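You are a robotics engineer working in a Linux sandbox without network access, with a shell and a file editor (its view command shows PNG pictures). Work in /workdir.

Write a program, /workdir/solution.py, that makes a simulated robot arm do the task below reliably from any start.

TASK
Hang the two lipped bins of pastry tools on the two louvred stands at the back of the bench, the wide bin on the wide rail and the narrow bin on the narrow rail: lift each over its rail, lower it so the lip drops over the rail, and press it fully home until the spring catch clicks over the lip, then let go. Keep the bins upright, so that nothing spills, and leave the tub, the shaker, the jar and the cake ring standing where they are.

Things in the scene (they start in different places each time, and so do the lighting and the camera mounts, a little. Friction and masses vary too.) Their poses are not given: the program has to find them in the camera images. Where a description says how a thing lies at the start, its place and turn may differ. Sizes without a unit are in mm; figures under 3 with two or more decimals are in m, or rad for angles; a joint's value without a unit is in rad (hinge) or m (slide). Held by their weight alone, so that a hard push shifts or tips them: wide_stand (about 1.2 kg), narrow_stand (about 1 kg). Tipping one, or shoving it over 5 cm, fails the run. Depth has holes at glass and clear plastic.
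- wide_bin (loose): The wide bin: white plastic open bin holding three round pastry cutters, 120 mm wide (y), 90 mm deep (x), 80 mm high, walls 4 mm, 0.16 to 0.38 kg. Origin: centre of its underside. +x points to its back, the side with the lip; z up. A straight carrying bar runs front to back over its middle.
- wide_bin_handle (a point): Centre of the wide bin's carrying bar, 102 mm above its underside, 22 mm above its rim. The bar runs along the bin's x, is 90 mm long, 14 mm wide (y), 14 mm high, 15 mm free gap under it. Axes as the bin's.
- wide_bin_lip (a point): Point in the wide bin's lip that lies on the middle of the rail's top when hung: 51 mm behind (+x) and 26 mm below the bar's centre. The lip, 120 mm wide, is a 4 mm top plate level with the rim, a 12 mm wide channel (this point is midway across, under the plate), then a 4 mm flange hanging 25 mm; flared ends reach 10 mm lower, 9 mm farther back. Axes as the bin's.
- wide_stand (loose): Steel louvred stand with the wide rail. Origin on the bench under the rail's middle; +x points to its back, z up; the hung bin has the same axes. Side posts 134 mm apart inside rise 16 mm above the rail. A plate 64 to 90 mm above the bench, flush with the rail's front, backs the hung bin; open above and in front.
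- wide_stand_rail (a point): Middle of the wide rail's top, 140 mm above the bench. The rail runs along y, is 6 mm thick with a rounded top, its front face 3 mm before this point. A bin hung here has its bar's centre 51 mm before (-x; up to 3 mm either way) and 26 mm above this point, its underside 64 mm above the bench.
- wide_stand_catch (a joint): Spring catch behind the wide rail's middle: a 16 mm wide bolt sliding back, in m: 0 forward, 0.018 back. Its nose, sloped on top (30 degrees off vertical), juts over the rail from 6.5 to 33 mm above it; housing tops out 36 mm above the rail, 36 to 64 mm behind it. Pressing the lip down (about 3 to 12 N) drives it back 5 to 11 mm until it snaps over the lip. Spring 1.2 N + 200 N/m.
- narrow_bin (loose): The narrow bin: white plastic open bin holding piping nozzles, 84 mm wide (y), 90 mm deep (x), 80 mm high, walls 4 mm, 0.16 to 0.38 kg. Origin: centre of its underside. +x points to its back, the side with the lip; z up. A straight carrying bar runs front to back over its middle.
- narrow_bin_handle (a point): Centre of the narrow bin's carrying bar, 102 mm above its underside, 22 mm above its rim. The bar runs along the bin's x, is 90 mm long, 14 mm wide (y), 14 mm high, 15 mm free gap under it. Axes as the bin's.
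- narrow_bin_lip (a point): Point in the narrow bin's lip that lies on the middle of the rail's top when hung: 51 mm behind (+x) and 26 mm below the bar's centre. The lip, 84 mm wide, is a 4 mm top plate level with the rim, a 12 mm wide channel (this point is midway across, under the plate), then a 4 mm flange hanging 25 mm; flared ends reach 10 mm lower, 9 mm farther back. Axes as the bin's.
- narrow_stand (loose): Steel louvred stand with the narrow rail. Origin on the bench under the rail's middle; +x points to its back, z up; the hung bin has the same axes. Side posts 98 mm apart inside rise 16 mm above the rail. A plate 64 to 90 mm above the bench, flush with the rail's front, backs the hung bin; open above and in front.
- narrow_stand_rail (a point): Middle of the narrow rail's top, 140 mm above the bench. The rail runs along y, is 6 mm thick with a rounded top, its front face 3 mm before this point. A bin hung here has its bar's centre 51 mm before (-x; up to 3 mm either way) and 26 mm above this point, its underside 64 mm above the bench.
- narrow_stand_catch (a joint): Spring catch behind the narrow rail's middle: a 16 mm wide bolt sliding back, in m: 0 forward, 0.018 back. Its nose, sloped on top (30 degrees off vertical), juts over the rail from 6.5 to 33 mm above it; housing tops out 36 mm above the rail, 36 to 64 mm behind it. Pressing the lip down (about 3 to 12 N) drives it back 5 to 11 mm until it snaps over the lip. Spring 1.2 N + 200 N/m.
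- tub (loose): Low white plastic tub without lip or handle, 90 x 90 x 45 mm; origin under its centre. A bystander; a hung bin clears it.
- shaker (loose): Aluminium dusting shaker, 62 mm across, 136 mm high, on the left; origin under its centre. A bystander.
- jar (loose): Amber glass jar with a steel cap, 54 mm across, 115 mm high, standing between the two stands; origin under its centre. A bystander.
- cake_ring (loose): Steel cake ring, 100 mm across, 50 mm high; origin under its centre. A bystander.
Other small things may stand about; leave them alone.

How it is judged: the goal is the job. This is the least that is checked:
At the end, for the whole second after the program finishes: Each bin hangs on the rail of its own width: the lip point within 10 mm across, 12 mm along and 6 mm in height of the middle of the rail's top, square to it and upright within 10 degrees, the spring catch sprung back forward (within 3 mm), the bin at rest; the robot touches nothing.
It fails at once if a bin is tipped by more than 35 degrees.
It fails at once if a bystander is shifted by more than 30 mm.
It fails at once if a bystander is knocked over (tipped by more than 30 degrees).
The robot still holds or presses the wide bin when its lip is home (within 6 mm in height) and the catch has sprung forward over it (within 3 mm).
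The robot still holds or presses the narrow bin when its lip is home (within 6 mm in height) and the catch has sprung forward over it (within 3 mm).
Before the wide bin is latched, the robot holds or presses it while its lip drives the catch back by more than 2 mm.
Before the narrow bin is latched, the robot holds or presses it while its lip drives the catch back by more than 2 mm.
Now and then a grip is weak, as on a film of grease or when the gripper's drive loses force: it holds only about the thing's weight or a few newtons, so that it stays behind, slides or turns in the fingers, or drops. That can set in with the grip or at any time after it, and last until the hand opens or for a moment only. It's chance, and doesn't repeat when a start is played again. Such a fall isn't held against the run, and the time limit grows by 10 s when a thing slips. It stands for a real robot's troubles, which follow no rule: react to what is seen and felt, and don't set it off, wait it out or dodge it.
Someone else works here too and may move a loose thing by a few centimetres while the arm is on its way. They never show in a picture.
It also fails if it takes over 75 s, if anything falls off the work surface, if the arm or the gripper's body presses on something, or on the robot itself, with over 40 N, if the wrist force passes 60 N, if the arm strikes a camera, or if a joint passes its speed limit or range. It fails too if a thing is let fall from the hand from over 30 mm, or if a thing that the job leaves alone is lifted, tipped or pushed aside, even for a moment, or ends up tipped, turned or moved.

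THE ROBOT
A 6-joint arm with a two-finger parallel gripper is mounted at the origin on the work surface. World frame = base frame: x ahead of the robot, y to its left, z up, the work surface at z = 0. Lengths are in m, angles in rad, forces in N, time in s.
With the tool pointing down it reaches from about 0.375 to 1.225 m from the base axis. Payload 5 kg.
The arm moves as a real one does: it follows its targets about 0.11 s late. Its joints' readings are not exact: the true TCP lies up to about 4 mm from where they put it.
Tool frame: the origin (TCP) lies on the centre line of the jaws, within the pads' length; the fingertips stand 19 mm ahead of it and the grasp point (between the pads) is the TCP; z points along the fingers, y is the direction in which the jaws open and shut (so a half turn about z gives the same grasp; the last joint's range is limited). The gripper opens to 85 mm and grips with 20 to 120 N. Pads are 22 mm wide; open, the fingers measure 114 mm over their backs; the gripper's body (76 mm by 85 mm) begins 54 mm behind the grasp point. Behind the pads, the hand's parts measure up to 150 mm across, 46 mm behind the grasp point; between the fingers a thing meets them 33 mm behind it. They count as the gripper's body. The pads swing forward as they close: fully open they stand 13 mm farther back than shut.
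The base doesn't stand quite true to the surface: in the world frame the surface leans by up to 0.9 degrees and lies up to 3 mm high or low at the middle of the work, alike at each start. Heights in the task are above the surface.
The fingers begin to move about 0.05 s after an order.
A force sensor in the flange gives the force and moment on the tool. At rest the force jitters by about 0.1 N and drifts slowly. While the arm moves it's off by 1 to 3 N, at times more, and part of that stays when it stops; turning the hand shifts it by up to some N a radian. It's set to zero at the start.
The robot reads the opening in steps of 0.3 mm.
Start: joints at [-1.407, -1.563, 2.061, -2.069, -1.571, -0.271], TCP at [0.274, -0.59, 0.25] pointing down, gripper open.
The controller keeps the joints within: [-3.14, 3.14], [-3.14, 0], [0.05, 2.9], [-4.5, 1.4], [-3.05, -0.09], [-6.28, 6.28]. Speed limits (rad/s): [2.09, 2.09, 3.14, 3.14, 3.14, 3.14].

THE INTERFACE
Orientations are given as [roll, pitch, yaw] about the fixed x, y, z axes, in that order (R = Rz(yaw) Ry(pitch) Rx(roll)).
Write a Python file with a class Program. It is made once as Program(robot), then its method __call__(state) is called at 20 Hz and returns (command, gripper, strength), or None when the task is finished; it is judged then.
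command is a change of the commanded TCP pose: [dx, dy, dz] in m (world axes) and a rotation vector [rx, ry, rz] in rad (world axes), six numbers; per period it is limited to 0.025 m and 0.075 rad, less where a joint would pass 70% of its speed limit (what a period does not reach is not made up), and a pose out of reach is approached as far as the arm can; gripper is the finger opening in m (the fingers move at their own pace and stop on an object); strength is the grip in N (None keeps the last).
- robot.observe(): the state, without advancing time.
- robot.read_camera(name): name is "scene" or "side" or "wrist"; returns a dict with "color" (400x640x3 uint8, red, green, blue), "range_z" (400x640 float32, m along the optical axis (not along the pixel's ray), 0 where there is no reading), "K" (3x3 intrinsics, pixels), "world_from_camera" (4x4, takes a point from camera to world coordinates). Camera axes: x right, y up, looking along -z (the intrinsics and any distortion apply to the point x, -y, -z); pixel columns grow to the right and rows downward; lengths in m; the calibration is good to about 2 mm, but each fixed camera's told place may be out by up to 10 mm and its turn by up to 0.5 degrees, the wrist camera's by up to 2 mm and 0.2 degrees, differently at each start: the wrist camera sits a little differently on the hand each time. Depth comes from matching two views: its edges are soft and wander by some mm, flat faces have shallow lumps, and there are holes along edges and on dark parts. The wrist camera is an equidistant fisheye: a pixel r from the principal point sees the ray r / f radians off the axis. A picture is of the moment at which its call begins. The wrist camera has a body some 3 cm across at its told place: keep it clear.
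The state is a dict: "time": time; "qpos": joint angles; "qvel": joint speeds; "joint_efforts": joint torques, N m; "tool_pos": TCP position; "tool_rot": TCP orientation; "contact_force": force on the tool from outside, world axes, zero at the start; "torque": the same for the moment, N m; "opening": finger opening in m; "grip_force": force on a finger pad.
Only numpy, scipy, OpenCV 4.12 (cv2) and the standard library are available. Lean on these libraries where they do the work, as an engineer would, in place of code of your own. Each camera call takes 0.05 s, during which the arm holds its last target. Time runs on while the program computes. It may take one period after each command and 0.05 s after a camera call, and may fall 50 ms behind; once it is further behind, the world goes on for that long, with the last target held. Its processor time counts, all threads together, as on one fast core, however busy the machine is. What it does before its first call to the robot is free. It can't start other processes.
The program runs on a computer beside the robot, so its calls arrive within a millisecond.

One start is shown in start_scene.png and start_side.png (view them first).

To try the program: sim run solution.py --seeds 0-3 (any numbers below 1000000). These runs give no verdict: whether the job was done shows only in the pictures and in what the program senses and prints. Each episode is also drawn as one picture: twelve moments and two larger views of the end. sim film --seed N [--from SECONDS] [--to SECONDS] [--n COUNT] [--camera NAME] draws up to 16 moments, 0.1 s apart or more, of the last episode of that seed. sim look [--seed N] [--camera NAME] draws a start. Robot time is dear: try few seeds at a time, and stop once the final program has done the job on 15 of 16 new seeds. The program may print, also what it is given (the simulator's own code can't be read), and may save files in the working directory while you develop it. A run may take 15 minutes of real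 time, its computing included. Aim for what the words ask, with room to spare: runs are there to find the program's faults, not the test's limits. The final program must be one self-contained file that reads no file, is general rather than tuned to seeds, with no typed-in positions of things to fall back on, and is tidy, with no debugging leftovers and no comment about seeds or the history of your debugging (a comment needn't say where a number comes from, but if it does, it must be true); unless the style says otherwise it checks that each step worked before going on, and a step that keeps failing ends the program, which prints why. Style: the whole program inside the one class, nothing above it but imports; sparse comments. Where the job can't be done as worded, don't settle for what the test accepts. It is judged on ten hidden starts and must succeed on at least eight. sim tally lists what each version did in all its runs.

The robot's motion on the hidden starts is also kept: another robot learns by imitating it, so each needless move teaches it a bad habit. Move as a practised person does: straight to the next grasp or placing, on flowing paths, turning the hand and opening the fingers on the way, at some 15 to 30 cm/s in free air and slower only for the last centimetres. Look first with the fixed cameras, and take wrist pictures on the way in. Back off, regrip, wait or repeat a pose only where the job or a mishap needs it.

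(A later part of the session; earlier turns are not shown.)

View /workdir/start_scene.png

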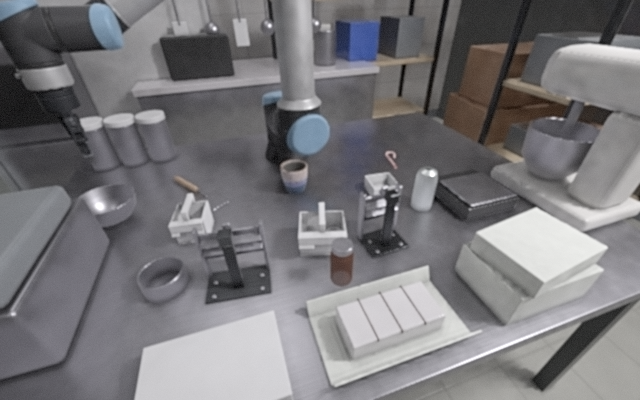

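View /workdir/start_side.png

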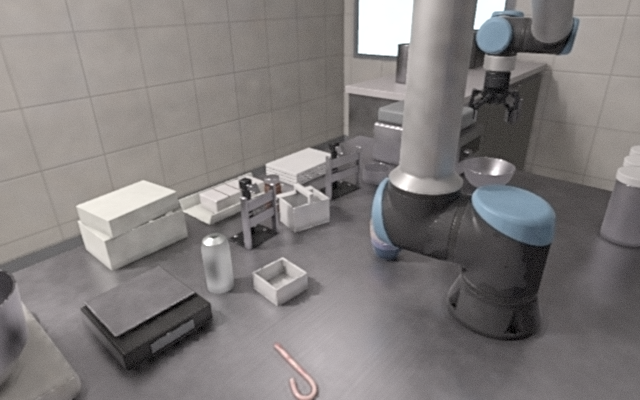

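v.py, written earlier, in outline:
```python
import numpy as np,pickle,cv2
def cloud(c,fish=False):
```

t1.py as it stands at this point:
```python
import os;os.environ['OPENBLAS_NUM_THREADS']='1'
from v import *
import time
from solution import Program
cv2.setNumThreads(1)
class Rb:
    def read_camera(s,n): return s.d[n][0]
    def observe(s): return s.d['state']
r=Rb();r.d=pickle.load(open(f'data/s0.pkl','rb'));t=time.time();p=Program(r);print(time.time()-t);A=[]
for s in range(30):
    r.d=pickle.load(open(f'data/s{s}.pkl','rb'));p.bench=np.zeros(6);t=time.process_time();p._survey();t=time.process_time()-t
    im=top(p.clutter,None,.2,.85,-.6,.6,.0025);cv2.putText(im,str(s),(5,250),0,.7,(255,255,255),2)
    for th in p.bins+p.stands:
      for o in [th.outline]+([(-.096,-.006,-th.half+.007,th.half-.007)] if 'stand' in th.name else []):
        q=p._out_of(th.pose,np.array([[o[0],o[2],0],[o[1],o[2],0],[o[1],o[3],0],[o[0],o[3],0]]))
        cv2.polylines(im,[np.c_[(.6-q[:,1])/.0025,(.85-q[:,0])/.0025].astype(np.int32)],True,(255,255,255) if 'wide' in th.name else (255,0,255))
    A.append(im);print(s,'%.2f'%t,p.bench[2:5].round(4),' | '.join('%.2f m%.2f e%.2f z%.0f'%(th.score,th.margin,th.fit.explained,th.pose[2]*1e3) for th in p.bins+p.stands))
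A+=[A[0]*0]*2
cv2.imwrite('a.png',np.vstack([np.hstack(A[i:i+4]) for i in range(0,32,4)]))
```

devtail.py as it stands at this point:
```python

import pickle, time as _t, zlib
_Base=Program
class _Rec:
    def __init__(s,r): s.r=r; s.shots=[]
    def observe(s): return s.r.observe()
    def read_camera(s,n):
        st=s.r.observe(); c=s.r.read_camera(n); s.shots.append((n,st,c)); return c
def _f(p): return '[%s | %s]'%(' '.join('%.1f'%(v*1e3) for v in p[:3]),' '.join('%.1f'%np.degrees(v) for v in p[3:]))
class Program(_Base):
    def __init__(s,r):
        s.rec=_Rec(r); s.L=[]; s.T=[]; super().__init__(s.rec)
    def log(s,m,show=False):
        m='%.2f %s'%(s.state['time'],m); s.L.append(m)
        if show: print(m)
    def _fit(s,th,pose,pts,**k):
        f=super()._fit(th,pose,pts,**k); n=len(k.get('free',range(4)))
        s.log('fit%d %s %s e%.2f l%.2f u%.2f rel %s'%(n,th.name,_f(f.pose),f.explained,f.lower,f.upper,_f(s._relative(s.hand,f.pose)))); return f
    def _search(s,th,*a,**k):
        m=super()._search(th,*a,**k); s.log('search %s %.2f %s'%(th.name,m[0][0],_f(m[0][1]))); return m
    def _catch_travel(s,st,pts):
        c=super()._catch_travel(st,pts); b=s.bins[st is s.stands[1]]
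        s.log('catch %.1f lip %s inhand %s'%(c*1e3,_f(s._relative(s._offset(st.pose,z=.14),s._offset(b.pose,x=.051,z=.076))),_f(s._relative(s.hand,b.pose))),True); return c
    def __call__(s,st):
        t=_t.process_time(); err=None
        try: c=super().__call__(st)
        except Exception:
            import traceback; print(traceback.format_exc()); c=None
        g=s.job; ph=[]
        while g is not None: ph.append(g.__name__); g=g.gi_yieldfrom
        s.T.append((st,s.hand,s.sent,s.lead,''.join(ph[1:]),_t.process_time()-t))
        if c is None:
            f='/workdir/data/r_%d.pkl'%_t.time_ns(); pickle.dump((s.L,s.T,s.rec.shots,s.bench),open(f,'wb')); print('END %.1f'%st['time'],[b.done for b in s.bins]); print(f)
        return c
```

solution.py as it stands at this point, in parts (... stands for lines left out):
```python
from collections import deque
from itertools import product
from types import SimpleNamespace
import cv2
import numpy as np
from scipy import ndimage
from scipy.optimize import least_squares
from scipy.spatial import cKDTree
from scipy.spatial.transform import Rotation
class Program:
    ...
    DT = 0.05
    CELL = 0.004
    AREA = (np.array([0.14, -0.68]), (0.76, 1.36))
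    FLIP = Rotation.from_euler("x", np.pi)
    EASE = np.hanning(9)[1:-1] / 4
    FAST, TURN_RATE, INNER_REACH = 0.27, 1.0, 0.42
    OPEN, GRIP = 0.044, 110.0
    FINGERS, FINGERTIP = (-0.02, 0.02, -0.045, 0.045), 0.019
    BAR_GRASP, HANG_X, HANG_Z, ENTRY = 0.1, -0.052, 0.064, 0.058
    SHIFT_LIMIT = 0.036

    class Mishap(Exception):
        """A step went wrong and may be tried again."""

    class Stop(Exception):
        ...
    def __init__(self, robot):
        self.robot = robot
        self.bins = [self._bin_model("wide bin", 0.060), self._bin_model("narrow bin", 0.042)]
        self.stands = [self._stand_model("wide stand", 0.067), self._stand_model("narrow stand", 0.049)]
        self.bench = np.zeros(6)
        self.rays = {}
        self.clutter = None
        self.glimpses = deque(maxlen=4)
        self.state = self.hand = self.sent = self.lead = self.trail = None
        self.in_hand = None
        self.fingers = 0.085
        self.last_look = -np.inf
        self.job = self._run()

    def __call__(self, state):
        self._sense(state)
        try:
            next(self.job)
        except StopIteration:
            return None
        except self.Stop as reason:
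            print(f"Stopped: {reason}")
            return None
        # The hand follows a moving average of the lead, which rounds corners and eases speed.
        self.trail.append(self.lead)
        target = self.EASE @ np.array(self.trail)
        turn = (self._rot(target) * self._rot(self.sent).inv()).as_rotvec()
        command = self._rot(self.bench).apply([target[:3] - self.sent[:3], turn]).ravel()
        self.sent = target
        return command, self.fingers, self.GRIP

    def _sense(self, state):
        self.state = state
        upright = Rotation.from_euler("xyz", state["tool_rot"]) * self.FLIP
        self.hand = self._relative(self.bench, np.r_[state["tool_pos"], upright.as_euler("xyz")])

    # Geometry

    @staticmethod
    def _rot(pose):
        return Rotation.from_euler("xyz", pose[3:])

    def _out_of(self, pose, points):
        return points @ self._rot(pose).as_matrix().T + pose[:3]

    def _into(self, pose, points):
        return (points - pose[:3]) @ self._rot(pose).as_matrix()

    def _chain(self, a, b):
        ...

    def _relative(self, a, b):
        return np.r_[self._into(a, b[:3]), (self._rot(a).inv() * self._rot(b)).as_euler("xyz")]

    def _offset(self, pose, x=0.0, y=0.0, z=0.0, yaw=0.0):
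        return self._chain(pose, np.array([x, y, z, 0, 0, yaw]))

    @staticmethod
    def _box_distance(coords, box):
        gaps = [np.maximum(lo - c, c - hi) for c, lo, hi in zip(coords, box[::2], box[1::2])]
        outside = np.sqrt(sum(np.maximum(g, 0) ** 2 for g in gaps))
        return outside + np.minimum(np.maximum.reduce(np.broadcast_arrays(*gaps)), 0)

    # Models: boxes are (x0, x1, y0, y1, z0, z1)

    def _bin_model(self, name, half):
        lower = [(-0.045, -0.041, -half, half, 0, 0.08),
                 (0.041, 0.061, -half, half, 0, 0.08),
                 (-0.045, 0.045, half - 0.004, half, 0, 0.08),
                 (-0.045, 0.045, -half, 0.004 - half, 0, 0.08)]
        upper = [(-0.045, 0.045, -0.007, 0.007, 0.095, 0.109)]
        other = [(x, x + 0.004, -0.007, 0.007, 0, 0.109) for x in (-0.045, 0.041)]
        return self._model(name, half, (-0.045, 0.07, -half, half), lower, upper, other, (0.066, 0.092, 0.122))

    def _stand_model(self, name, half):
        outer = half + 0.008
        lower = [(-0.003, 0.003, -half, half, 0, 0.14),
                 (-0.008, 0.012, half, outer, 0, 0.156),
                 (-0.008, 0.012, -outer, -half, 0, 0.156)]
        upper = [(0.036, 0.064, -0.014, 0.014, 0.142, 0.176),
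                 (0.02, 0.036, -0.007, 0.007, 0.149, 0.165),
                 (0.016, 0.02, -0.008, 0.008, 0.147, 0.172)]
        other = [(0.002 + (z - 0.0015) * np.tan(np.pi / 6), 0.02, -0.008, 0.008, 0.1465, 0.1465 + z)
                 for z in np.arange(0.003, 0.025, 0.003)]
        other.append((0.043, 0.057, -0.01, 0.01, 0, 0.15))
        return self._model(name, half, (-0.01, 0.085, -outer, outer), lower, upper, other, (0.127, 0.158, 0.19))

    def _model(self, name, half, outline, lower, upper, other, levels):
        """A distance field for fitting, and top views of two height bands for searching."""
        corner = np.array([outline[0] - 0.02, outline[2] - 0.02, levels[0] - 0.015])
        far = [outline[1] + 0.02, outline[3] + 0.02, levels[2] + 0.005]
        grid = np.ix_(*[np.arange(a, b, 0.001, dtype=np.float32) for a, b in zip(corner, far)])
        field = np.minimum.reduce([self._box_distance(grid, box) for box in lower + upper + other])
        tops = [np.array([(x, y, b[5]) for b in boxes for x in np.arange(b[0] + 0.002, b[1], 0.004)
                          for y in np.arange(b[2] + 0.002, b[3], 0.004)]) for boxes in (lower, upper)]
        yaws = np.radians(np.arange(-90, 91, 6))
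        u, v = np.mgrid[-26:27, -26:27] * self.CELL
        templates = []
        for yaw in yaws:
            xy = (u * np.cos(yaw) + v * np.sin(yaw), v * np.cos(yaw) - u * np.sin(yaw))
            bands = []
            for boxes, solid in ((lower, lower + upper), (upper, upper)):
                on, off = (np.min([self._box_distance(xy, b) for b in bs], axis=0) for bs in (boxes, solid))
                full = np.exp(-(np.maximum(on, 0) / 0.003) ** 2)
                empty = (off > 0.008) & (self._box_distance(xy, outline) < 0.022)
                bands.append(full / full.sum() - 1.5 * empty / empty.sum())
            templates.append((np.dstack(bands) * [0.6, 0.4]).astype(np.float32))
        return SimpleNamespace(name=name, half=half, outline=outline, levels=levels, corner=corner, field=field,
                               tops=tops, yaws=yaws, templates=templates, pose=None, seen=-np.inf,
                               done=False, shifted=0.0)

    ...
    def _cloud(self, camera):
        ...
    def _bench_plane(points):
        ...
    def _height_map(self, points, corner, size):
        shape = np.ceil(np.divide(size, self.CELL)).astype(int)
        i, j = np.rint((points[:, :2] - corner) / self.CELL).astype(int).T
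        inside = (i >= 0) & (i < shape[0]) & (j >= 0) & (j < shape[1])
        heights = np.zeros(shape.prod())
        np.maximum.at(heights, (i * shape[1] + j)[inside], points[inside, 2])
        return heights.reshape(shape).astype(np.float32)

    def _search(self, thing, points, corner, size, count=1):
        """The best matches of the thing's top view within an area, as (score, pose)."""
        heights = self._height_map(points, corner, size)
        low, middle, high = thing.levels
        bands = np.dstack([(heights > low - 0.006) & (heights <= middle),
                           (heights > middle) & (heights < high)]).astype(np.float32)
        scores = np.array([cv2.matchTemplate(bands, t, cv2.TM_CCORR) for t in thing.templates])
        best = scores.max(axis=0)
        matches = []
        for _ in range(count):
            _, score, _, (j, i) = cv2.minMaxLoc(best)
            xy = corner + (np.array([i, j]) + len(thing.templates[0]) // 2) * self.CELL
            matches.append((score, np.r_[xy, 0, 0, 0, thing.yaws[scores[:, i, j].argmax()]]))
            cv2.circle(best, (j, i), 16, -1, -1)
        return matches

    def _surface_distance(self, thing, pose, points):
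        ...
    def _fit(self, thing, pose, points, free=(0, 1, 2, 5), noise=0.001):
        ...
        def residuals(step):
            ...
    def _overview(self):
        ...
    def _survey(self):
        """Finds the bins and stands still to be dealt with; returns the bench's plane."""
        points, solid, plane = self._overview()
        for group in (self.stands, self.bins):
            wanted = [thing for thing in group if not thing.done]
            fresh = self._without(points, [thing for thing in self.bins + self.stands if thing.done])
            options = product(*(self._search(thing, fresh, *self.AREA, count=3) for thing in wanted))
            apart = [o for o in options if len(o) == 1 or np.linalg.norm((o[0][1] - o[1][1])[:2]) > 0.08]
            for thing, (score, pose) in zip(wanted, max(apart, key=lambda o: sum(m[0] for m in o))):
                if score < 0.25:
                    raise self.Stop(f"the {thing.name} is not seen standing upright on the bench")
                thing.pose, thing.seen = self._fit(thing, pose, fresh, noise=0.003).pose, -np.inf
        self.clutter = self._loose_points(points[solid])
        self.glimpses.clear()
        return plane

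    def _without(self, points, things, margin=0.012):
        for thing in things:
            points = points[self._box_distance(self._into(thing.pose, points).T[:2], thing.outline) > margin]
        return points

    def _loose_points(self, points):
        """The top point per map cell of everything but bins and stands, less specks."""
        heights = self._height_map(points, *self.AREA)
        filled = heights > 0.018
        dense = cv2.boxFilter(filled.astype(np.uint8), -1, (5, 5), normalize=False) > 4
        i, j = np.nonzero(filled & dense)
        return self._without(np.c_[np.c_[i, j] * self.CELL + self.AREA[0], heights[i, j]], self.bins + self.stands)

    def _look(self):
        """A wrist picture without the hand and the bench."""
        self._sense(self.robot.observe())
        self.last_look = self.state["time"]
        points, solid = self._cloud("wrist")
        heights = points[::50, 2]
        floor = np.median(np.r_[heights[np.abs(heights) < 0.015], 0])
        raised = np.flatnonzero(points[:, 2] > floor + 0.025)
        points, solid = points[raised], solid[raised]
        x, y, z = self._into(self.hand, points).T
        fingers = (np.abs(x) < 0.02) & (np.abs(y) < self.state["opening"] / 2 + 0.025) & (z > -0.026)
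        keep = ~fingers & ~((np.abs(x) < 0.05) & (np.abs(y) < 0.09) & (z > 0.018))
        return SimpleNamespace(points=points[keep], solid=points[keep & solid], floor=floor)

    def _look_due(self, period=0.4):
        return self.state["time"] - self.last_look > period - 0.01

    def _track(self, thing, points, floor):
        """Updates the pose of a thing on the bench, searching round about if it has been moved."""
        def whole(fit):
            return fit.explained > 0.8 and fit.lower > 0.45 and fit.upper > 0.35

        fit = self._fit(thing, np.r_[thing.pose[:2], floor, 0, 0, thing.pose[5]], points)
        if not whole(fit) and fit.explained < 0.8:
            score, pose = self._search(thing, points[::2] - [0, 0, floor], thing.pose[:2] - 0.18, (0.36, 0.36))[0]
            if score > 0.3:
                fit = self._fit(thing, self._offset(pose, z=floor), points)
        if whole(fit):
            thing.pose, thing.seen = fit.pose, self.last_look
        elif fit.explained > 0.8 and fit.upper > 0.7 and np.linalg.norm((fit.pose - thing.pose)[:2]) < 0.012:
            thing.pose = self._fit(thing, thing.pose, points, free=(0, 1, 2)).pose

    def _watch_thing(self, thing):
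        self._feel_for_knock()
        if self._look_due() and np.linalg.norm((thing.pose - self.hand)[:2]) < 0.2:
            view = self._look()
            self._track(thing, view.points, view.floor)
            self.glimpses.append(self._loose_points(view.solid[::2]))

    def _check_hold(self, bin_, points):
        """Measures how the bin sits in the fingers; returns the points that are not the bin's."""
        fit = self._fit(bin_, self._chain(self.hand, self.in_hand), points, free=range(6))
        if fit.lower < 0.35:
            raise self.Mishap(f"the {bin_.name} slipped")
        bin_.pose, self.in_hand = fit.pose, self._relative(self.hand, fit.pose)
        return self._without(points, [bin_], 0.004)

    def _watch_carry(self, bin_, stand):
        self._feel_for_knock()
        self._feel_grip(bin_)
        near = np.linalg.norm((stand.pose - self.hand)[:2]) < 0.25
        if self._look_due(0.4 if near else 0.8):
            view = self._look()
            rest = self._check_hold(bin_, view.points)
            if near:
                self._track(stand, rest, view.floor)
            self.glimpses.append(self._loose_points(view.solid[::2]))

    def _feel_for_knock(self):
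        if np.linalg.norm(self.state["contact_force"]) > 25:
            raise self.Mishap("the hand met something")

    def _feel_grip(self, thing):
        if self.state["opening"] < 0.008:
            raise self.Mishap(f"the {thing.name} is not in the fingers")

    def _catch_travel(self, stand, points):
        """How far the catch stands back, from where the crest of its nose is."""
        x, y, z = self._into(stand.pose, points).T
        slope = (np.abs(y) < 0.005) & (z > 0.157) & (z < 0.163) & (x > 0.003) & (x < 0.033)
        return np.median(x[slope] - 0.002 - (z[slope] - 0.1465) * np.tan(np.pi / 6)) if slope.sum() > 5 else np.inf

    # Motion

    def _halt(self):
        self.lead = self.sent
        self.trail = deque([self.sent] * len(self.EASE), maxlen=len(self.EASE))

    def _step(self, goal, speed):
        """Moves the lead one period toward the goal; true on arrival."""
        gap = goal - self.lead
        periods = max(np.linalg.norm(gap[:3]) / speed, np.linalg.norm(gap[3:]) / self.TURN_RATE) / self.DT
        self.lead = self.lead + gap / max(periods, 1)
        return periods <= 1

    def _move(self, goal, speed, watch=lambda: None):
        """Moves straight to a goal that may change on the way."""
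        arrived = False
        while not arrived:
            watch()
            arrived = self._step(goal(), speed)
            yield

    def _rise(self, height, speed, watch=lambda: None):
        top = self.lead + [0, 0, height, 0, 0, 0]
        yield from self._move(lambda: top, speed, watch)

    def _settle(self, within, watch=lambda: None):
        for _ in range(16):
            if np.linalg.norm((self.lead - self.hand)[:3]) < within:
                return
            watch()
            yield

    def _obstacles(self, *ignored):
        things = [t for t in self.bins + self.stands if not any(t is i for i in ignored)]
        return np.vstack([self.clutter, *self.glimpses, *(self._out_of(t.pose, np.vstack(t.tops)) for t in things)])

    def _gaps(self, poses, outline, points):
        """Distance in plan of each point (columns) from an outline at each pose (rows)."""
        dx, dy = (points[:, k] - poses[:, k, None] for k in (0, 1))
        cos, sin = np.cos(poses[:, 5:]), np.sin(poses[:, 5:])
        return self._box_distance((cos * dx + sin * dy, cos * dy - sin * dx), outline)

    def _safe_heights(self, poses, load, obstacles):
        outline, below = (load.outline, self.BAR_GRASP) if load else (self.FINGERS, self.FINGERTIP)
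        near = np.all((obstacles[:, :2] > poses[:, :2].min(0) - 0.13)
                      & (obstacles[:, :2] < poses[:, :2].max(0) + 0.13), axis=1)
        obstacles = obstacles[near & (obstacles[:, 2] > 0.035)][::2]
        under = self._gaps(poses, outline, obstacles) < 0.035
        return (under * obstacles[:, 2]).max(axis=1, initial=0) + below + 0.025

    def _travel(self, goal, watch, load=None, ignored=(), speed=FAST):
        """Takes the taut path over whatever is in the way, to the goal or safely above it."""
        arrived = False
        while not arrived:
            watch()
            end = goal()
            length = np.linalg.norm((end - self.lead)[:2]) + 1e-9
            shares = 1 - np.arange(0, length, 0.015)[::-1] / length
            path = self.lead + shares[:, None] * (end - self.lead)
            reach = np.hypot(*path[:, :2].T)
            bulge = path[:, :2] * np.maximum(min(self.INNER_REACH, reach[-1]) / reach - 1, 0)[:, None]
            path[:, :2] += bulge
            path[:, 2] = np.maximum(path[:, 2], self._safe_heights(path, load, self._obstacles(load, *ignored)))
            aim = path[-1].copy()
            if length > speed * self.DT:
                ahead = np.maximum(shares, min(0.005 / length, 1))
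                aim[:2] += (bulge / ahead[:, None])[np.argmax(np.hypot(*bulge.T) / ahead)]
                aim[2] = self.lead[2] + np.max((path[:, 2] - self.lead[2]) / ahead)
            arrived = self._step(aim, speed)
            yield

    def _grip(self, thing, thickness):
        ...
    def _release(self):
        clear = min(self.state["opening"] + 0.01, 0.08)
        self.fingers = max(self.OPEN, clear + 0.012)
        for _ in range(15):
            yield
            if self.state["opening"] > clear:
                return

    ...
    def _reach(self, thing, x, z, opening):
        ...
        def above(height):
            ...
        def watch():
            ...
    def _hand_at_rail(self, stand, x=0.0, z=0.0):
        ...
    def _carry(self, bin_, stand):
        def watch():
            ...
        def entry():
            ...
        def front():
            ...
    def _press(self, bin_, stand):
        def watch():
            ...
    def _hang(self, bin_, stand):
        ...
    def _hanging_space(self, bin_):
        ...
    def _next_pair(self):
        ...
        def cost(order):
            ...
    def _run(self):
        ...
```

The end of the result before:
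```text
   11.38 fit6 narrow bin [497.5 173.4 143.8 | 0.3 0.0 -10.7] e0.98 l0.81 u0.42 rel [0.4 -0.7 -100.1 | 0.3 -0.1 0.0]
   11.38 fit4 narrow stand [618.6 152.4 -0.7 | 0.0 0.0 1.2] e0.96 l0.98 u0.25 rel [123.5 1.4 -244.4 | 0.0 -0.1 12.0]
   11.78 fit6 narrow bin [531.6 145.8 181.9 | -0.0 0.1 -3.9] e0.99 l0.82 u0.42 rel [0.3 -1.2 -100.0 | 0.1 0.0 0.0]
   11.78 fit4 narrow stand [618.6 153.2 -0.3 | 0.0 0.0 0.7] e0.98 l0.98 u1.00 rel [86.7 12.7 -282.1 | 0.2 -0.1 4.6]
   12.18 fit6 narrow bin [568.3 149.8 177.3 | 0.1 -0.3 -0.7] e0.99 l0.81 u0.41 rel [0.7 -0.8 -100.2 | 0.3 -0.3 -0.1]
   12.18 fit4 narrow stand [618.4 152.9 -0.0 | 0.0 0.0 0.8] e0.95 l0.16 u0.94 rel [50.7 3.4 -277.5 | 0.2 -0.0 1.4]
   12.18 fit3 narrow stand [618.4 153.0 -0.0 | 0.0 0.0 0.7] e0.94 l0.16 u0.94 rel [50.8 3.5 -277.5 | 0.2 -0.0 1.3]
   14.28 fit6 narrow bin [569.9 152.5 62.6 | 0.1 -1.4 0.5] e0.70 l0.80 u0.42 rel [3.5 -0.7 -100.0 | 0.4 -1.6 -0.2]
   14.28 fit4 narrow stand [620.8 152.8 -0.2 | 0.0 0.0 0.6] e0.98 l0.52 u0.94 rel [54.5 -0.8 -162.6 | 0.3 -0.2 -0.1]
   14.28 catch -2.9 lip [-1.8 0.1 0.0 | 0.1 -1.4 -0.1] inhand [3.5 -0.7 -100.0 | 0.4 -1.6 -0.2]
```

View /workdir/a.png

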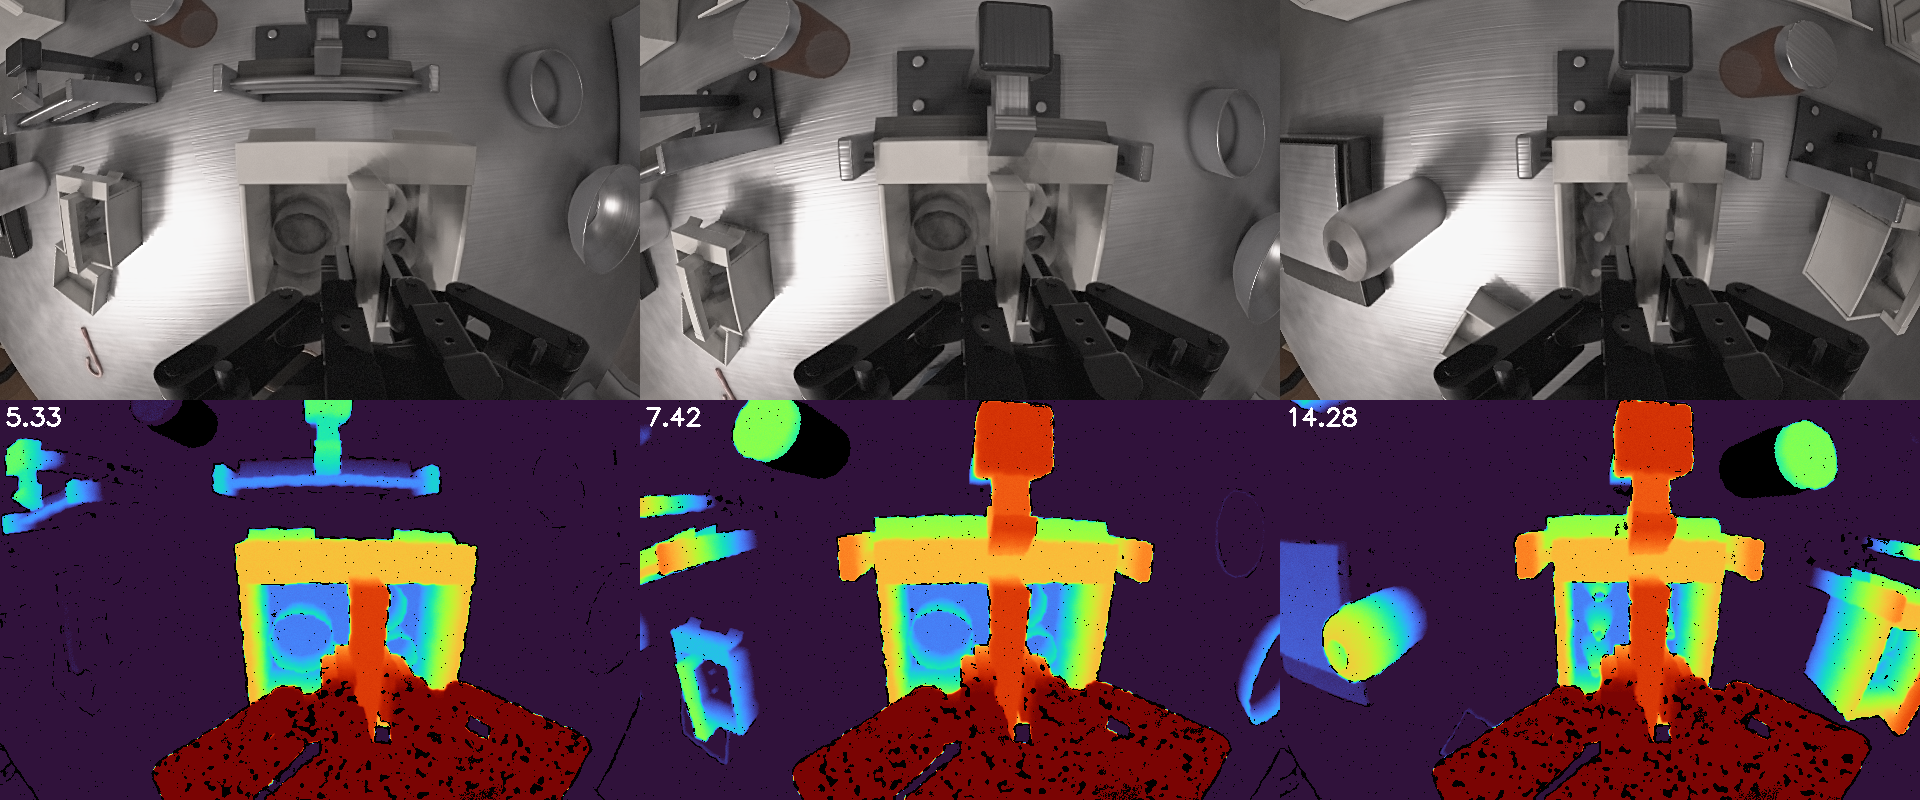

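```bash
cd /workdir; python3 - <<'E'
s=open('solution.py').read()
def rep(a,b):
    global s
    assert s.count(a)==1,(s.count(a),a); s=s.replace(a,b)
def between(a,b,new):
    global s
    i=s.index(a); j=s.index(b,i) if b else len(s); s=s[:i]+new+s[j:]
rep("0.1, -0.052, 0.064, 0.058","0.1, -0.0505, 0.064, 0.058")
rep("        self.in_hand = None\n","        self.held = self.in_hand = self.origin = None\n        self.forces = deque(maxlen=20)\n")
rep("""        self._sense(state)
        try:""","""        self._sense(state)
        self.forces.append(state["contact_force"])
        try:""")
rep("""        target = self.EASE @ np.array(self.trail)
""","""        step = self.EASE @ np.array(self.trail) - self.sent
        target = self.sent + step / max(np.linalg.norm(step[:3]) / 0.02, np.linalg.norm(step[3:]) / 0.06, 1)
""")
rep("done=False, shifted=0.0)","done=False, blocked=False, shift=None, shifted=0.0)")
rep("""        self.glimpses.clear()
""","""        self.glimpses.clear()
        for bin_, stand in zip(self.bins, self.stands):
            if not stand.done:
                self._plan_room(bin_, stand)
""")
rep("self.clutter = self._loose_points(points[solid])","self.clutter = self._without(self._peaks(points[solid]), self.bins + self.stands)")
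between("    def _loose_points","    def _look(self)",'''    def _peaks(self, points):
        """The top point of each map cell, less specks."""
        heights = self._height_map(points, *self.AREA)
        filled = heights > 0.018
        dense = cv2.boxFilter(filled.astype(np.uint8), -1, (5, 5), normalize=False) > 4
        i, j = np.nonzero(filled & dense)
        return np.c_[np.c_[i, j] * self.CELL + self.AREA[0], heights[i, j]]

    def _note_obstacles(self, view):
        self.glimpses.append(self._peaks(view.solid[::2]))
        for i in range(len(self.glimpses)):
            self.glimpses[i] = self._without(self.glimpses[i], self.bins + self.stands, 0.025)

''')
between("    def _track(","    # Motion",'''    def _track(self, thing, points, floor):
        """Updates a resting thing's pose, searching round about if it has been moved; true if seen whole."""
        def whole(fit):
            return fit.explained > 0.75 and fit.lower > 0.4 and fit.lower + fit.upper > 0.95

        if thing.pose[2] > 0.04:
            fit = self._fit(thing, thing.pose, self._off_catches(points), free=range(6))
        else:
            fit = self._fit(thing, np.r_[thing.pose[:2], floor, 0, 0, thing.pose[5]], points)
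        if not whole(fit):
            score, pose = self._search(thing, points[::3] - [0, 0, floor], thing.pose[:2] - 0.18, (0.36, 0.36),
                                       around=thing.pose[5])[0]
            if score > 0.3:
                found = self._fit(thing, self._offset(pose, z=floor), points)
                fit = found if whole(found) else fit
        if whole(fit):
            thing.pose, thing.seen = fit.pose, self.last_look
        elif fit.explained > 0.8 and fit.upper > 0.7 and np.linalg.norm((fit.pose - thing.pose)[:2]) < 0.006:
            thing.pose = self._fit(thing, thing.pose, points, free=(0, 1, 2)).pose
        return whole(fit)

    def _off_catches(self, points):
        for stand in self.stands:
            x, y, z = self._into(stand.pose, points).T
            points = points[~((x > -0.002) & (x < 0.07) & (np.abs(y) < 0.016) & (z > 0.147) & (z < 0.178))]
        return points

    def _watch_thing(self, thing):
        self._feel_for_knock()
        if self._look_due() and np.linalg.norm((thing.pose - self.hand)[:2]) < 0.2:
            view = self._look()
            self._track(thing, view.points, view.floor)
            self._note_obstacles(view)

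    def _look_at_load(self):
        """Measures how the held bin sits in the fingers; returns the rest of the picture."""
        view, bin_ = self._look(), self.held
        fit = self._fit(bin_, self._chain(self.hand, self.in_hand), self._off_catches(view.points[::5]), free=range(6))
        if fit.lower < 0.35:
            raise self.Mishap(f"the {bin_.name} is not seen in the fingers")
        bin_.pose, self.in_hand = fit.pose, self._relative(self.hand, fit.pose)
        view.solid = self._without(view.solid, [bin_], 0.006)
        x, y, z = self._into(bin_.pose, view.points).T
        view.rest = view.points[(self._box_distance((x, y), bin_.outline) > 0.004) | (z < -0.004)]
        return view

    def _watch_carry(self, stand):
        self._feel_for_knock()
        self._feel_grip()
        near = np.linalg.norm((stand.pose - self.hand)[:2]) < 0.22 and self.hand[2] > 0.16
        if not self._look_due(0.4 if near else 0.8):
            return
        view = self._look_at_load()
        if self.in_hand[2] < -self.BAR_GRASP - 0.009 or np.abs(self.in_hand[3:]).max() > 0.14:
            raise self.Mishap(f"the {self.held.name} slid in the fingers")
        if near and self._track(stand, view.rest, view.floor):
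            tall = self._without(view.solid[view.solid[:, 2] > view.floor + self.HANG_Z - 0.004], [stand])
            if np.sum(self._gaps(stand.pose[None], self._hanging_space(self.held), tall) < 0.001) > 30:
                stand.blocked = True
                raise self.Mishap(f"something has come in front of the {stand.name}")
        self._note_obstacles(view)

    def _push(self):
        """The force on the hand, less its slowly changing offset."""
        return self.state["contact_force"] - np.median(self.forces, axis=0)

    def _feel_for_knock(self):
        if np.linalg.norm(self._push()) > 22:
            self._halt(self.hand)
            raise self.Mishap("the hand met something")

    def _feel_grip(self):
        if self.state["opening"] < 0.008:
            raise self.Mishap(f"the {self.held.name} left the fingers")

    def _lip_offset(self, bin_, stand):
        """The lip's pose as seen from the middle of the rail's top."""
        return self._relative(self._offset(stand.pose, z=0.14), self._offset(bin_.pose, x=0.051, z=0.076))

    def _hooked(self, bin_, stand):
        return np.all(np.abs(self._lip_offset(bin_, stand)) < [0.007, 0.01, 0.018, 0.1, 0.15, 0.1])

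    def _catch_travel(self, stand, points):
        """How far the catch stands back, from the slope of its nose."""
        x, y, z = self._into(stand.pose, points).T
        slope = (np.abs(y) < 0.005) & (z > 0.16) & (z < 0.169) & (x > 0.003) & (x < 0.033) & (np.abs(z - 0.165) > 0.002)
        return np.percentile(x[slope] - self._nose_x(z[slope]), 35) if slope.sum() > 5 else np.inf

    def _latched(self, bin_, stand, points):
        forward = self._catch_travel(stand, points) < 0.0025
        return forward and self._hooked(bin_, stand) and self._lip_offset(bin_, stand)[2] < 0.003

''')
rep("other = [(0.002 + (z - 0.0015) * np.tan(np.pi / 6), 0.02, -0.008, 0.008, 0.1465, 0.1465 + z)\n                 for z in np.arange(0.003, 0.025, 0.003)]",
    "other = [(self._nose_x(z - 0.0015), 0.02, -0.008, 0.008, 0.1465, z) for z in np.arange(0.15, 0.172, 0.003)]")
rep("    def _stand_model(",'''    @staticmethod
    def _nose_x(z):
        return (z - 0.1465) * np.tan(np.pi / 6)

    def _stand_model(''')
rep("corner, size, count=1):","corner, size, count=1, around=None):")
rep("        scores = np.array([cv2.matchTemplate(bands, t, cv2.TM_CCORR) for t in thing.templates])\n",
"""        turns = np.flatnonzero(np.abs(thing.yaws - (around or 0)) < (1.3 if around is None else 0.5))
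        scores = np.array([cv2.matchTemplate(bands, thing.templates[k], cv2.TM_CCORR) for k in turns])
""")
rep("thing.yaws[scores[:, i, j].argmax()]","thing.yaws[turns[scores[:, i, j].argmax()]]")
between("    def _halt(","    def _step(",'''    def _halt(self, pose):
        self.lead = pose
        self.trail = deque([pose] * len(self.EASE), maxlen=len(self.EASE))

''')
between("    def _obstacles(","    def _gaps(",'''    def _obstacles(self, *ignored):
        things = [t for t in self.bins + self.stands if not any(t is i for i in ignored)]
        return np.vstack([self.clutter, *self.glimpses, *(self._tops(t, t.pose) for t in things)])

    def _tops(self, thing, pose):
        return self._out_of(pose, np.vstack(thing.tops))

''')
between("    def _safe_heights(","        arrived = False\n        while not arrived:\n            watch()\n            end",'''    def _safe_heights(self, poses, obstacles, margin=0.035):
        outline, below = (self.held.outline, -self.in_hand[2]) if self.held else (self.FINGERS, self.FINGERTIP)
        near = np.all((obstacles[:, :2] > poses[:, :2].min(0) - 0.13)
                      & (obstacles[:, :2] < poses[:, :2].max(0) + 0.13), axis=1)
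        obstacles = obstacles[near][::2]
        under = self._gaps(poses, outline, obstacles) < margin
        return (under * obstacles[:, 2]).max(axis=1, initial=0) + below + 0.025

    def _travel(self, goal, watch, target=None, berth=-1.0, speed=FAST):
        """Takes the taut path over whatever is in the way, to the goal or safely above it.

        The target thing counts as in the way only when nearer than the berth.
        """
''')
rep("            path[:, 2] = np.maximum(path[:, 2], self._safe_heights(path, load, self._obstacles(load, *ignored)))\n",
"""            path[:, 2] = np.maximum(path[:, 2], self._safe_heights(path, self._obstacles(self.held, target)))
            if target:
                path[:, 2] = np.maximum(path[:, 2], self._safe_heights(path, self._tops(target, target.pose), berth))
""")
rep("""        self.fingers = max(self.OPEN, clear + 0.012)
""","""        self.fingers, self.held = max(self.OPEN, clear + 0.012), None
""")
rep("clear = min(self.state[\"opening\"] + 0.01, 0.08)","clear = min(self.state[\"opening\"] + 0.01, 0.04)")
between("    # The job",None,'''    # Planning

    def _hanging_space(self, bin_):
        return self.HANG_X - 0.047, self.HANG_X + 0.045, -bin_.half, bin_.half

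    def _other_place(self, bin_):
        """The top points of the other bin as it will hang."""
        other = int(bin_ is self.bins[0])
        return self._tops(self.bins[other], self._offset(self.stands[other].pose, x=self.HANG_X, z=self.HANG_Z))

    def _plan_room(self, bin_, stand):
        """If a bystander is where the bin must hang, finds the least shift of the stand that clears it."""
        def nearby(points):
            return points[np.hypot(*(points - stand.pose[:3])[:, :2].T) < 0.19]

        def gap(poses, outline, points):
            return self._gaps(poses, outline, self._into(stand.pose, nearby(points))).min(axis=1, initial=1)

        space, tall = self._hanging_space(bin_), self.clutter[self.clutter[:, 2] > self.HANG_Z - 0.002]
        stand.blocked, stand.shift = gap(np.zeros((1, 6)), space, tall)[0] < 0.005, None
        if not stand.blocked:
            return
        steps = np.linspace(-self.SHIFT_LIMIT, self.SHIFT_LIMIT, 13)
        shifts = np.array(list(product(steps, steps, [0], [0], [0], np.radians(np.arange(-28, 29, 4)))))
        marks = np.array([(0, 0, 0), (0.04, 0, 0), *product(stand.outline[:2], stand.outline[2:], [0])])
        moved = np.array([np.linalg.norm(self._out_of(shift, marks) - marks, axis=1) for shift in shifts])
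        small = moved[:, :2].max(axis=1) <= self.SHIFT_LIMIT - stand.shifted
        shifts, moved = shifts[small], moved[small]
        room = gap(shifts, space, np.vstack([tall, self._other_place(bin_)]))
        fits = (room > 0.008) & (gap(shifts, stand.outline, self._obstacles(stand)[::2]) > 0.01)
        if fits.any():
            stand.shift = shifts[fits][np.argmin((moved.max(axis=1) + 3 * np.maximum(0.016 - room, 0))[fits])]

    def _gap_to_other_bin(self, bin_, stand):
        other = self.bins[int(bin_ is self.bins[0])]
        return self._gaps(stand.pose[None], self._hanging_space(bin_), self._tops(other, other.pose)).min()

    def _pairs_left(self):
        """The bins and stands left, in the order of least travel that keeps one bin out of the other's way."""
        def cost(order):
            stops = [self.hand]
            for bin_, stand in order:
                stops += [stand.pose] * int(stand.blocked) + [bin_.pose, stand.pose]
            bin_, stand = order[0]
            hindrance = max(0.04 - self._gap_to_other_bin(bin_, stand), 0) + (stand.blocked and stand.shift is None)
            return np.hypot(*np.diff(stops, axis=0).T[:2]).sum() + 100 * hindrance

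        pairs = [pair for pair in zip(self.bins, self.stands) if not pair[0].done]
        return min(pairs, pairs[::-1], key=cost) if len(pairs) > 1 else pairs

    def _free_spot(self):
        """The nearest clear place on the bench for the held bin."""
        steps = np.arange(-0.16, 0.17, 0.02)
        spots = np.array([(*(self.hand[:2] + d), self.origin[2], 0, 0, self.hand[5]) for d in product(steps, steps)])
        spots = np.vstack([self.origin, spots[np.hypot(*spots[:, :2].T) > self.INNER_REACH + 0.02]])
        points = self._obstacles(self.held)[::3]
        points = points[np.hypot(*(points - self.hand[:3])[:, :2].T) < 0.34]
        clear = self._gaps(spots, self.held.outline, points).min(axis=1, initial=1) > 0.03
        clear &= spots[:, 0] < min(stand.pose[0] for stand in self.stands)
        clear[0] = True
        hinders = self._gaps(spots, self.held.outline, self._other_place(self.held)).min(axis=1) < 0.03
        return spots[clear][np.argmin((np.hypot(*(spots - self.hand).T[:2]) + hinders)[clear])]

    # The job

    def _reach(self, thing, x, z, opening):
        """Brings the open fingers down round a point of the thing, looking on the way in."""
        def above(height):
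            return lambda: self._offset(thing.pose, x=x, z=z + height)

        def watch():
            self._watch_thing(thing)

        def watch_closely():
            watch()
            if np.linalg.norm((above(0)() - self.lead)[:2]) > 0.01:
                self._halt(self.hand)
                raise self.Mishap(f"the {thing.name} moved")

        self.fingers = opening
        if np.linalg.norm((above(0)() - self.lead)[:2]) > 0.01:
            yield from self._travel(above(0.07), watch, thing)
        for _ in range(30):
            yield from self._move(above(0.04), 0.2, watch)
            if self.state["time"] - thing.seen < 0.6 and np.linalg.norm((self.lead - self.sent)[:2]) < 0.02:
                break
        else:
            raise self.Mishap(f"the {thing.name} is not where it was")
        yield from self._move(above(0), 0.12, watch_closely)
        yield from self._settle(0.005, self._feel_for_knock)

    def _pick(self, bin_):
        yield from self._reach(bin_, 0.0, self.BAR_GRASP, self.OPEN)
        yield from self._grip(bin_, 0.014)
        self.held, self.in_hand = bin_, self._relative(self.hand, bin_.pose) * [1, 0, 1, 0, 1, 0]
        if bin_.pose[2] < 0.04:
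            self.origin = bin_.pose

    def _hand_for(self, place):
        """The hand's pose that puts the held bin at a place."""
        return self._chain(place, self._relative(self.in_hand, np.zeros(6)))

    def _carry(self, stand):
        """Lifts the held bin and brings its lip over the rail from the front."""
        def watch():
            self._watch_carry(stand)

        def entry(x=0.0, z=0.012):
            return self._hand_for(self._offset(stand.pose, x=self.HANG_X + x, z=self.HANG_Z + self.ENTRY + z))

        def front():
            ends = np.array([entry(x=-0.065), entry()])
            ends[0, 2] = max(ends[0, 2], *self._safe_heights(ends, self._obstacles(self.held, stand)))
            return ends[0]

        start = self.last_look = self.state["time"] - 0.2
        yield from self._rise(0.055, 0.2, watch)
        yield from self._travel(front, watch, stand, berth=0.02)
        for _ in range(30):
            if stand.seen > start:
                break
            self._step(self._offset(front(), x=0.02), 0.1)
            watch()
            yield
        else:
            raise self.Mishap(f"the {stand.name} is not where it was")
        yield from self._travel(entry, watch, stand, speed=0.18)
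        yield from self._move(lambda: entry(z=0), 0.15, watch)

    def _press(self, stand):
        """Lowers the lip past the catch until the rail is felt and the catch is seen to have sprung."""
        def inspect():
            view = self._look_at_load()
            self._track(stand, view.rest, view.floor)
            if np.any(np.abs(self._lip_offset(self.held, stand)) > [0.009, 0.009, 1, 0.12, 0.14, 0.12]):
                self._halt(self.hand)
                raise self.Mishap(f"the {self.held.name} is askew on its rail")
            return self._latched(self.held, stand, view.points)

        def watch():
            self._feel_for_knock()
            self._feel_grip()
            if self._look_due() and 0.015 < self.hand[2] - home[2] < self.ENTRY:
                inspect()

        home = self._hand_for(self._offset(stand.pose, x=self.HANG_X, z=self.HANG_Z))
        for _ in range(3):
            if self.lead[2] > home[2] + 0.004:
                yield from self._move(lambda: self._offset(home, z=0.004), 0.055, watch)
            for _ in range(20):
                self._step(self._offset(home, z=-0.005), 0.016)
                yield
                if self._push()[2] > 9 and self.hand[2] < home[2] + 0.003:
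                    break
                watch()
            self._halt(self.sent)
            if inspect():
                return
            home = self._offset(self.hand, z=-self._lip_offset(self.held, stand)[2])
        raise self.Mishap(f"the catch of the {stand.name} did not spring over the lip")

    def _hang(self, bin_, stand):
        yield from self._pick(bin_)
        if not self._hooked(bin_, stand):
            yield from self._carry(stand)
        yield from self._press(stand)
        yield from self._release()
        view = self._look()
        self._track(bin_, view.points[::3], view.floor)
        self._track(stand, self._without(view.points[::2], [bin_], 0.004), view.floor)
        if not self._latched(bin_, stand, view.points):
            raise self.Mishap(f"the {bin_.name} did not stay latched")
        bin_.done = stand.done = True
        yield from self._rise(0.05, 0.2)

    def _set_down(self):
        def watch():
            self._feel_for_knock()
            self._feel_grip()

        bin_, spot = self.held, self._free_spot()
        if np.linalg.norm((spot - self.lead)[:2]) > 0.01:
            yield from self._travel(lambda: self._hand_for(self._offset(spot, z=0.04)), watch)
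        yield from self._move(lambda: self._hand_for(self._offset(spot, z=0.022)), 0.18, watch)
        for _ in range(30):
            self._step(self._hand_for(self._offset(spot, z=-0.004)), 0.035)
            yield
            if self._push()[2] > 6:
                break
        self._halt(self.hand)
        bin_.pose = spot
        yield from self._release()

    def _shift_stand(self, stand):
        """Takes the stand by its catch housing and eases it clear of a bystander."""
        yield from self._reach(stand, 0.05, 0.163, 0.056)
        yield from self._grip(stand, 0.028)
        start, wanted = stand.pose, self._chain(stand.pose, stand.shift)
        end = self._chain(wanted, self._relative(start, self.lead))
        stand.shifted += np.linalg.norm(stand.shift[:2])
        yield from self._rise(0.004, 0.03)
        yield from self._move(lambda: self._offset(end, z=0.004), 0.06, self._feel_for_knock)
        yield from self._move(lambda: end, 0.03)
        yield from self._settle(0.001)
        yield from self._release()
        stand.pose = wanted
        yield from self._rise(0.055, 0.2)
        yield from self._settle(0.03)
        view = self._look()
        self._track(stand, view.points, view.floor)
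        error = self._relative(wanted, stand.pose)
        if np.linalg.norm(error[:2]) + 0.1 * abs(error[5]) > 0.008:
            stand.shifted += np.linalg.norm((stand.pose - start)[:2]) - np.linalg.norm(stand.shift[:2])
            raise self.Mishap(f"the {stand.name} did not follow the hand")
        print(f"Shifted the {stand.name} by {stand.shifted * 1000:.0f} mm: a bystander stood where its bin hangs")
        stand.blocked = False

    def _recover(self, bin_, stand):
        """Frees the hand safely and finds things again."""
        if self.held and self.state["opening"] > 0.008 and not self._hooked(self.held, stand):
            yield from self._set_down()
        else:
            self._halt(self.trail[len(self.EASE) // 2])
            yield from self._release()
        yield from self._rise(0.04, 0.2)
        yield from self._settle(0.02)
        view = self._look()
        if not (self._hooked(bin_, stand) and self._track(bin_, view.points, view.floor)):
            bin_.pose = bin_.pose * [1, 1, 0, 0, 0, 1]
            if not self._track(bin_, view.points, view.floor) or stand.blocked:
                yield from self._rise(max(0.24 - self.lead[2], 0), self.FAST)
                yield from self._settle(0.005)
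                self._survey()

    def _advance(self, bin_, stand, last):
        if stand.blocked and stand.shift is None:
            raise self.Stop(f"a bystander stands where the {bin_.name} must hang, and no small shift clears it")
        if stand.blocked:
            yield from self._shift_stand(stand)
        elif not last and self._gap_to_other_bin(bin_, stand) < 0.008:
            # Each bin stands in the other's place.
            yield from self._pick(bin_)
            yield from self._rise(0.03, 0.2)
            yield from self._set_down()
            yield from self._rise(0.05, 0.2)
        else:
            yield from self._hang(bin_, stand)

    def _run(self):
        self.bench = self._survey()
        self._sense(self.robot.observe())
        self.sent = self.hand
        self._halt(self.hand)
        troubled = None
        for _ in range(10):
            pairs = self._pairs_left()
            if not pairs:
                yield from self._settle(0.005)
                return
            try:
                if troubled:
                    yield from self._recover(*troubled)
                    troubled, pairs = None, self._pairs_left()
                yield from self._advance(*pairs[0], last=len(pairs) == 1)
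            except self.Mishap as mishap:
                print(f"{self.state['time']:.1f} s: {mishap}")
                troubled = troubled or pairs[0]
        raise self.Stop("the steps keep failing")
''')
open('solution.py','w').write(s)
E
sed -i "s/_f(s._relative(s.hand,b.pose))),True); return c/_f(s._relative(s.hand,b.pose))),s.held is None); return c/" devtail.py
cat > t2.py <<'E'
import os;os.environ['OPENBLAS_NUM_THREADS']='1'
from v import *
import time
from solution import Program
cv2.setNumThreads(1)
class Rb:
    def read_camera(s,n): return s.d[n][0]
r=Rb();p=Program(r)
for s in range(30):
    r.d=pickle.load(open(f'data/s{s}.pkl','rb'));p.bench=np.zeros(6);p._sense(r.d['state']);t=time.process_time();p._survey();t=time.process_time()-t
    tall=p.clutter[p.clutter[:,2]>.062]
    print(s,'%.2f'%t,[(round(p._gaps(st.pose[None],p._hanging_space(b),tall).min()*1e3),bool(st.blocked),None if st.shift is None else st.shift[[0,1,5]].round(3)) for b,st in zip(p.bins,p.stands)],p._pairs_left()[0][0].name,round(p._gap_to_other_bin(*p._pairs_left()[0])*1e3))
E
python3 t2.py
```

```text
0 0.71 [(110, False, None), (90, False, None)] wide bin 168
1 0.77 [(79, False, None), (-28, True, array([ 0.006, -0.03 ,  0.279]))] narrow bin 77
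2 0.68 [(155, False, None), (66, False, None)] wide bin 78
3 0.69 [(36, False, None), (10, False, None)] narrow bin 108
4 0.78 [(-19, True, array([ 0.   , -0.024,  0.279])), (184, False, None)] narrow bin 360
5 0.69 [(54, False, None), (120, False, None)] narrow bin 398
6 0.67 [(66, False, None), (118, False, None)] wide bin 116
7 0.68 [(137, False, None), (133, False, None)] narrow bin 59
8 0.67 [(9, False, None), (187, False, None)] narrow bin 166
9 0.64 [(130, False, None), (127, False, None)] wide bin 135
10 0.65 [(151, False, None), (73, False, None)] wide bin 198
11 0.68 [(68, False, None), (127, False, None)] narrow bin 145
12 0.68 [(196, False, None), (90, False, None)] wide bin 48
13 0.67 [(86, False, None), (105, False, None)] wide bin 395
14 0.64 [(35, False, None), (112, False, None)] narrow bin 279
15 0.67 [(105, False, None), (80, False, None)] wide bin 531
16 0.68 [(114, False, None), (101, False, None)] narrow bin 114
17 0.68 [(100, False, None), (112, False, None)] wide bin 119
18 0.68 [(159, False, None), (96, False, None)] wide bin 171
19 0.65 [(68, False, None), (77, False, None)] wide bin 391
20 0.68 [(93, False, None), (161, False, None)] wide bin 152
21 0.67 [(108, False, None), (33, False, None)] wide bin 81
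22 0.66 [(97, False, None), (70, False, None)] wide bin 261
23 0.72 [(-46, True, None), (88, False, None)] narrow bin 49
24 0.74 [(96, False, None), (-16, True, array([ 0.   , -0.018,  0.209]))] narrow bin 367
25 0.68 [(73, False, None), (138, False, None)] narrow bin 325
26 0.68 [(57, False, None), (91, False, None)] narrow bin 229
27 0.67 [(152, False, None), (85, False, None)] wide bin 356
28 0.70 [(-14, True, array([ 0.   , -0.018,  0.209])), (94, False, None)] wide bin 137
29 0.63 [(129, False, None), (169, False, None)] wide bin 59
```

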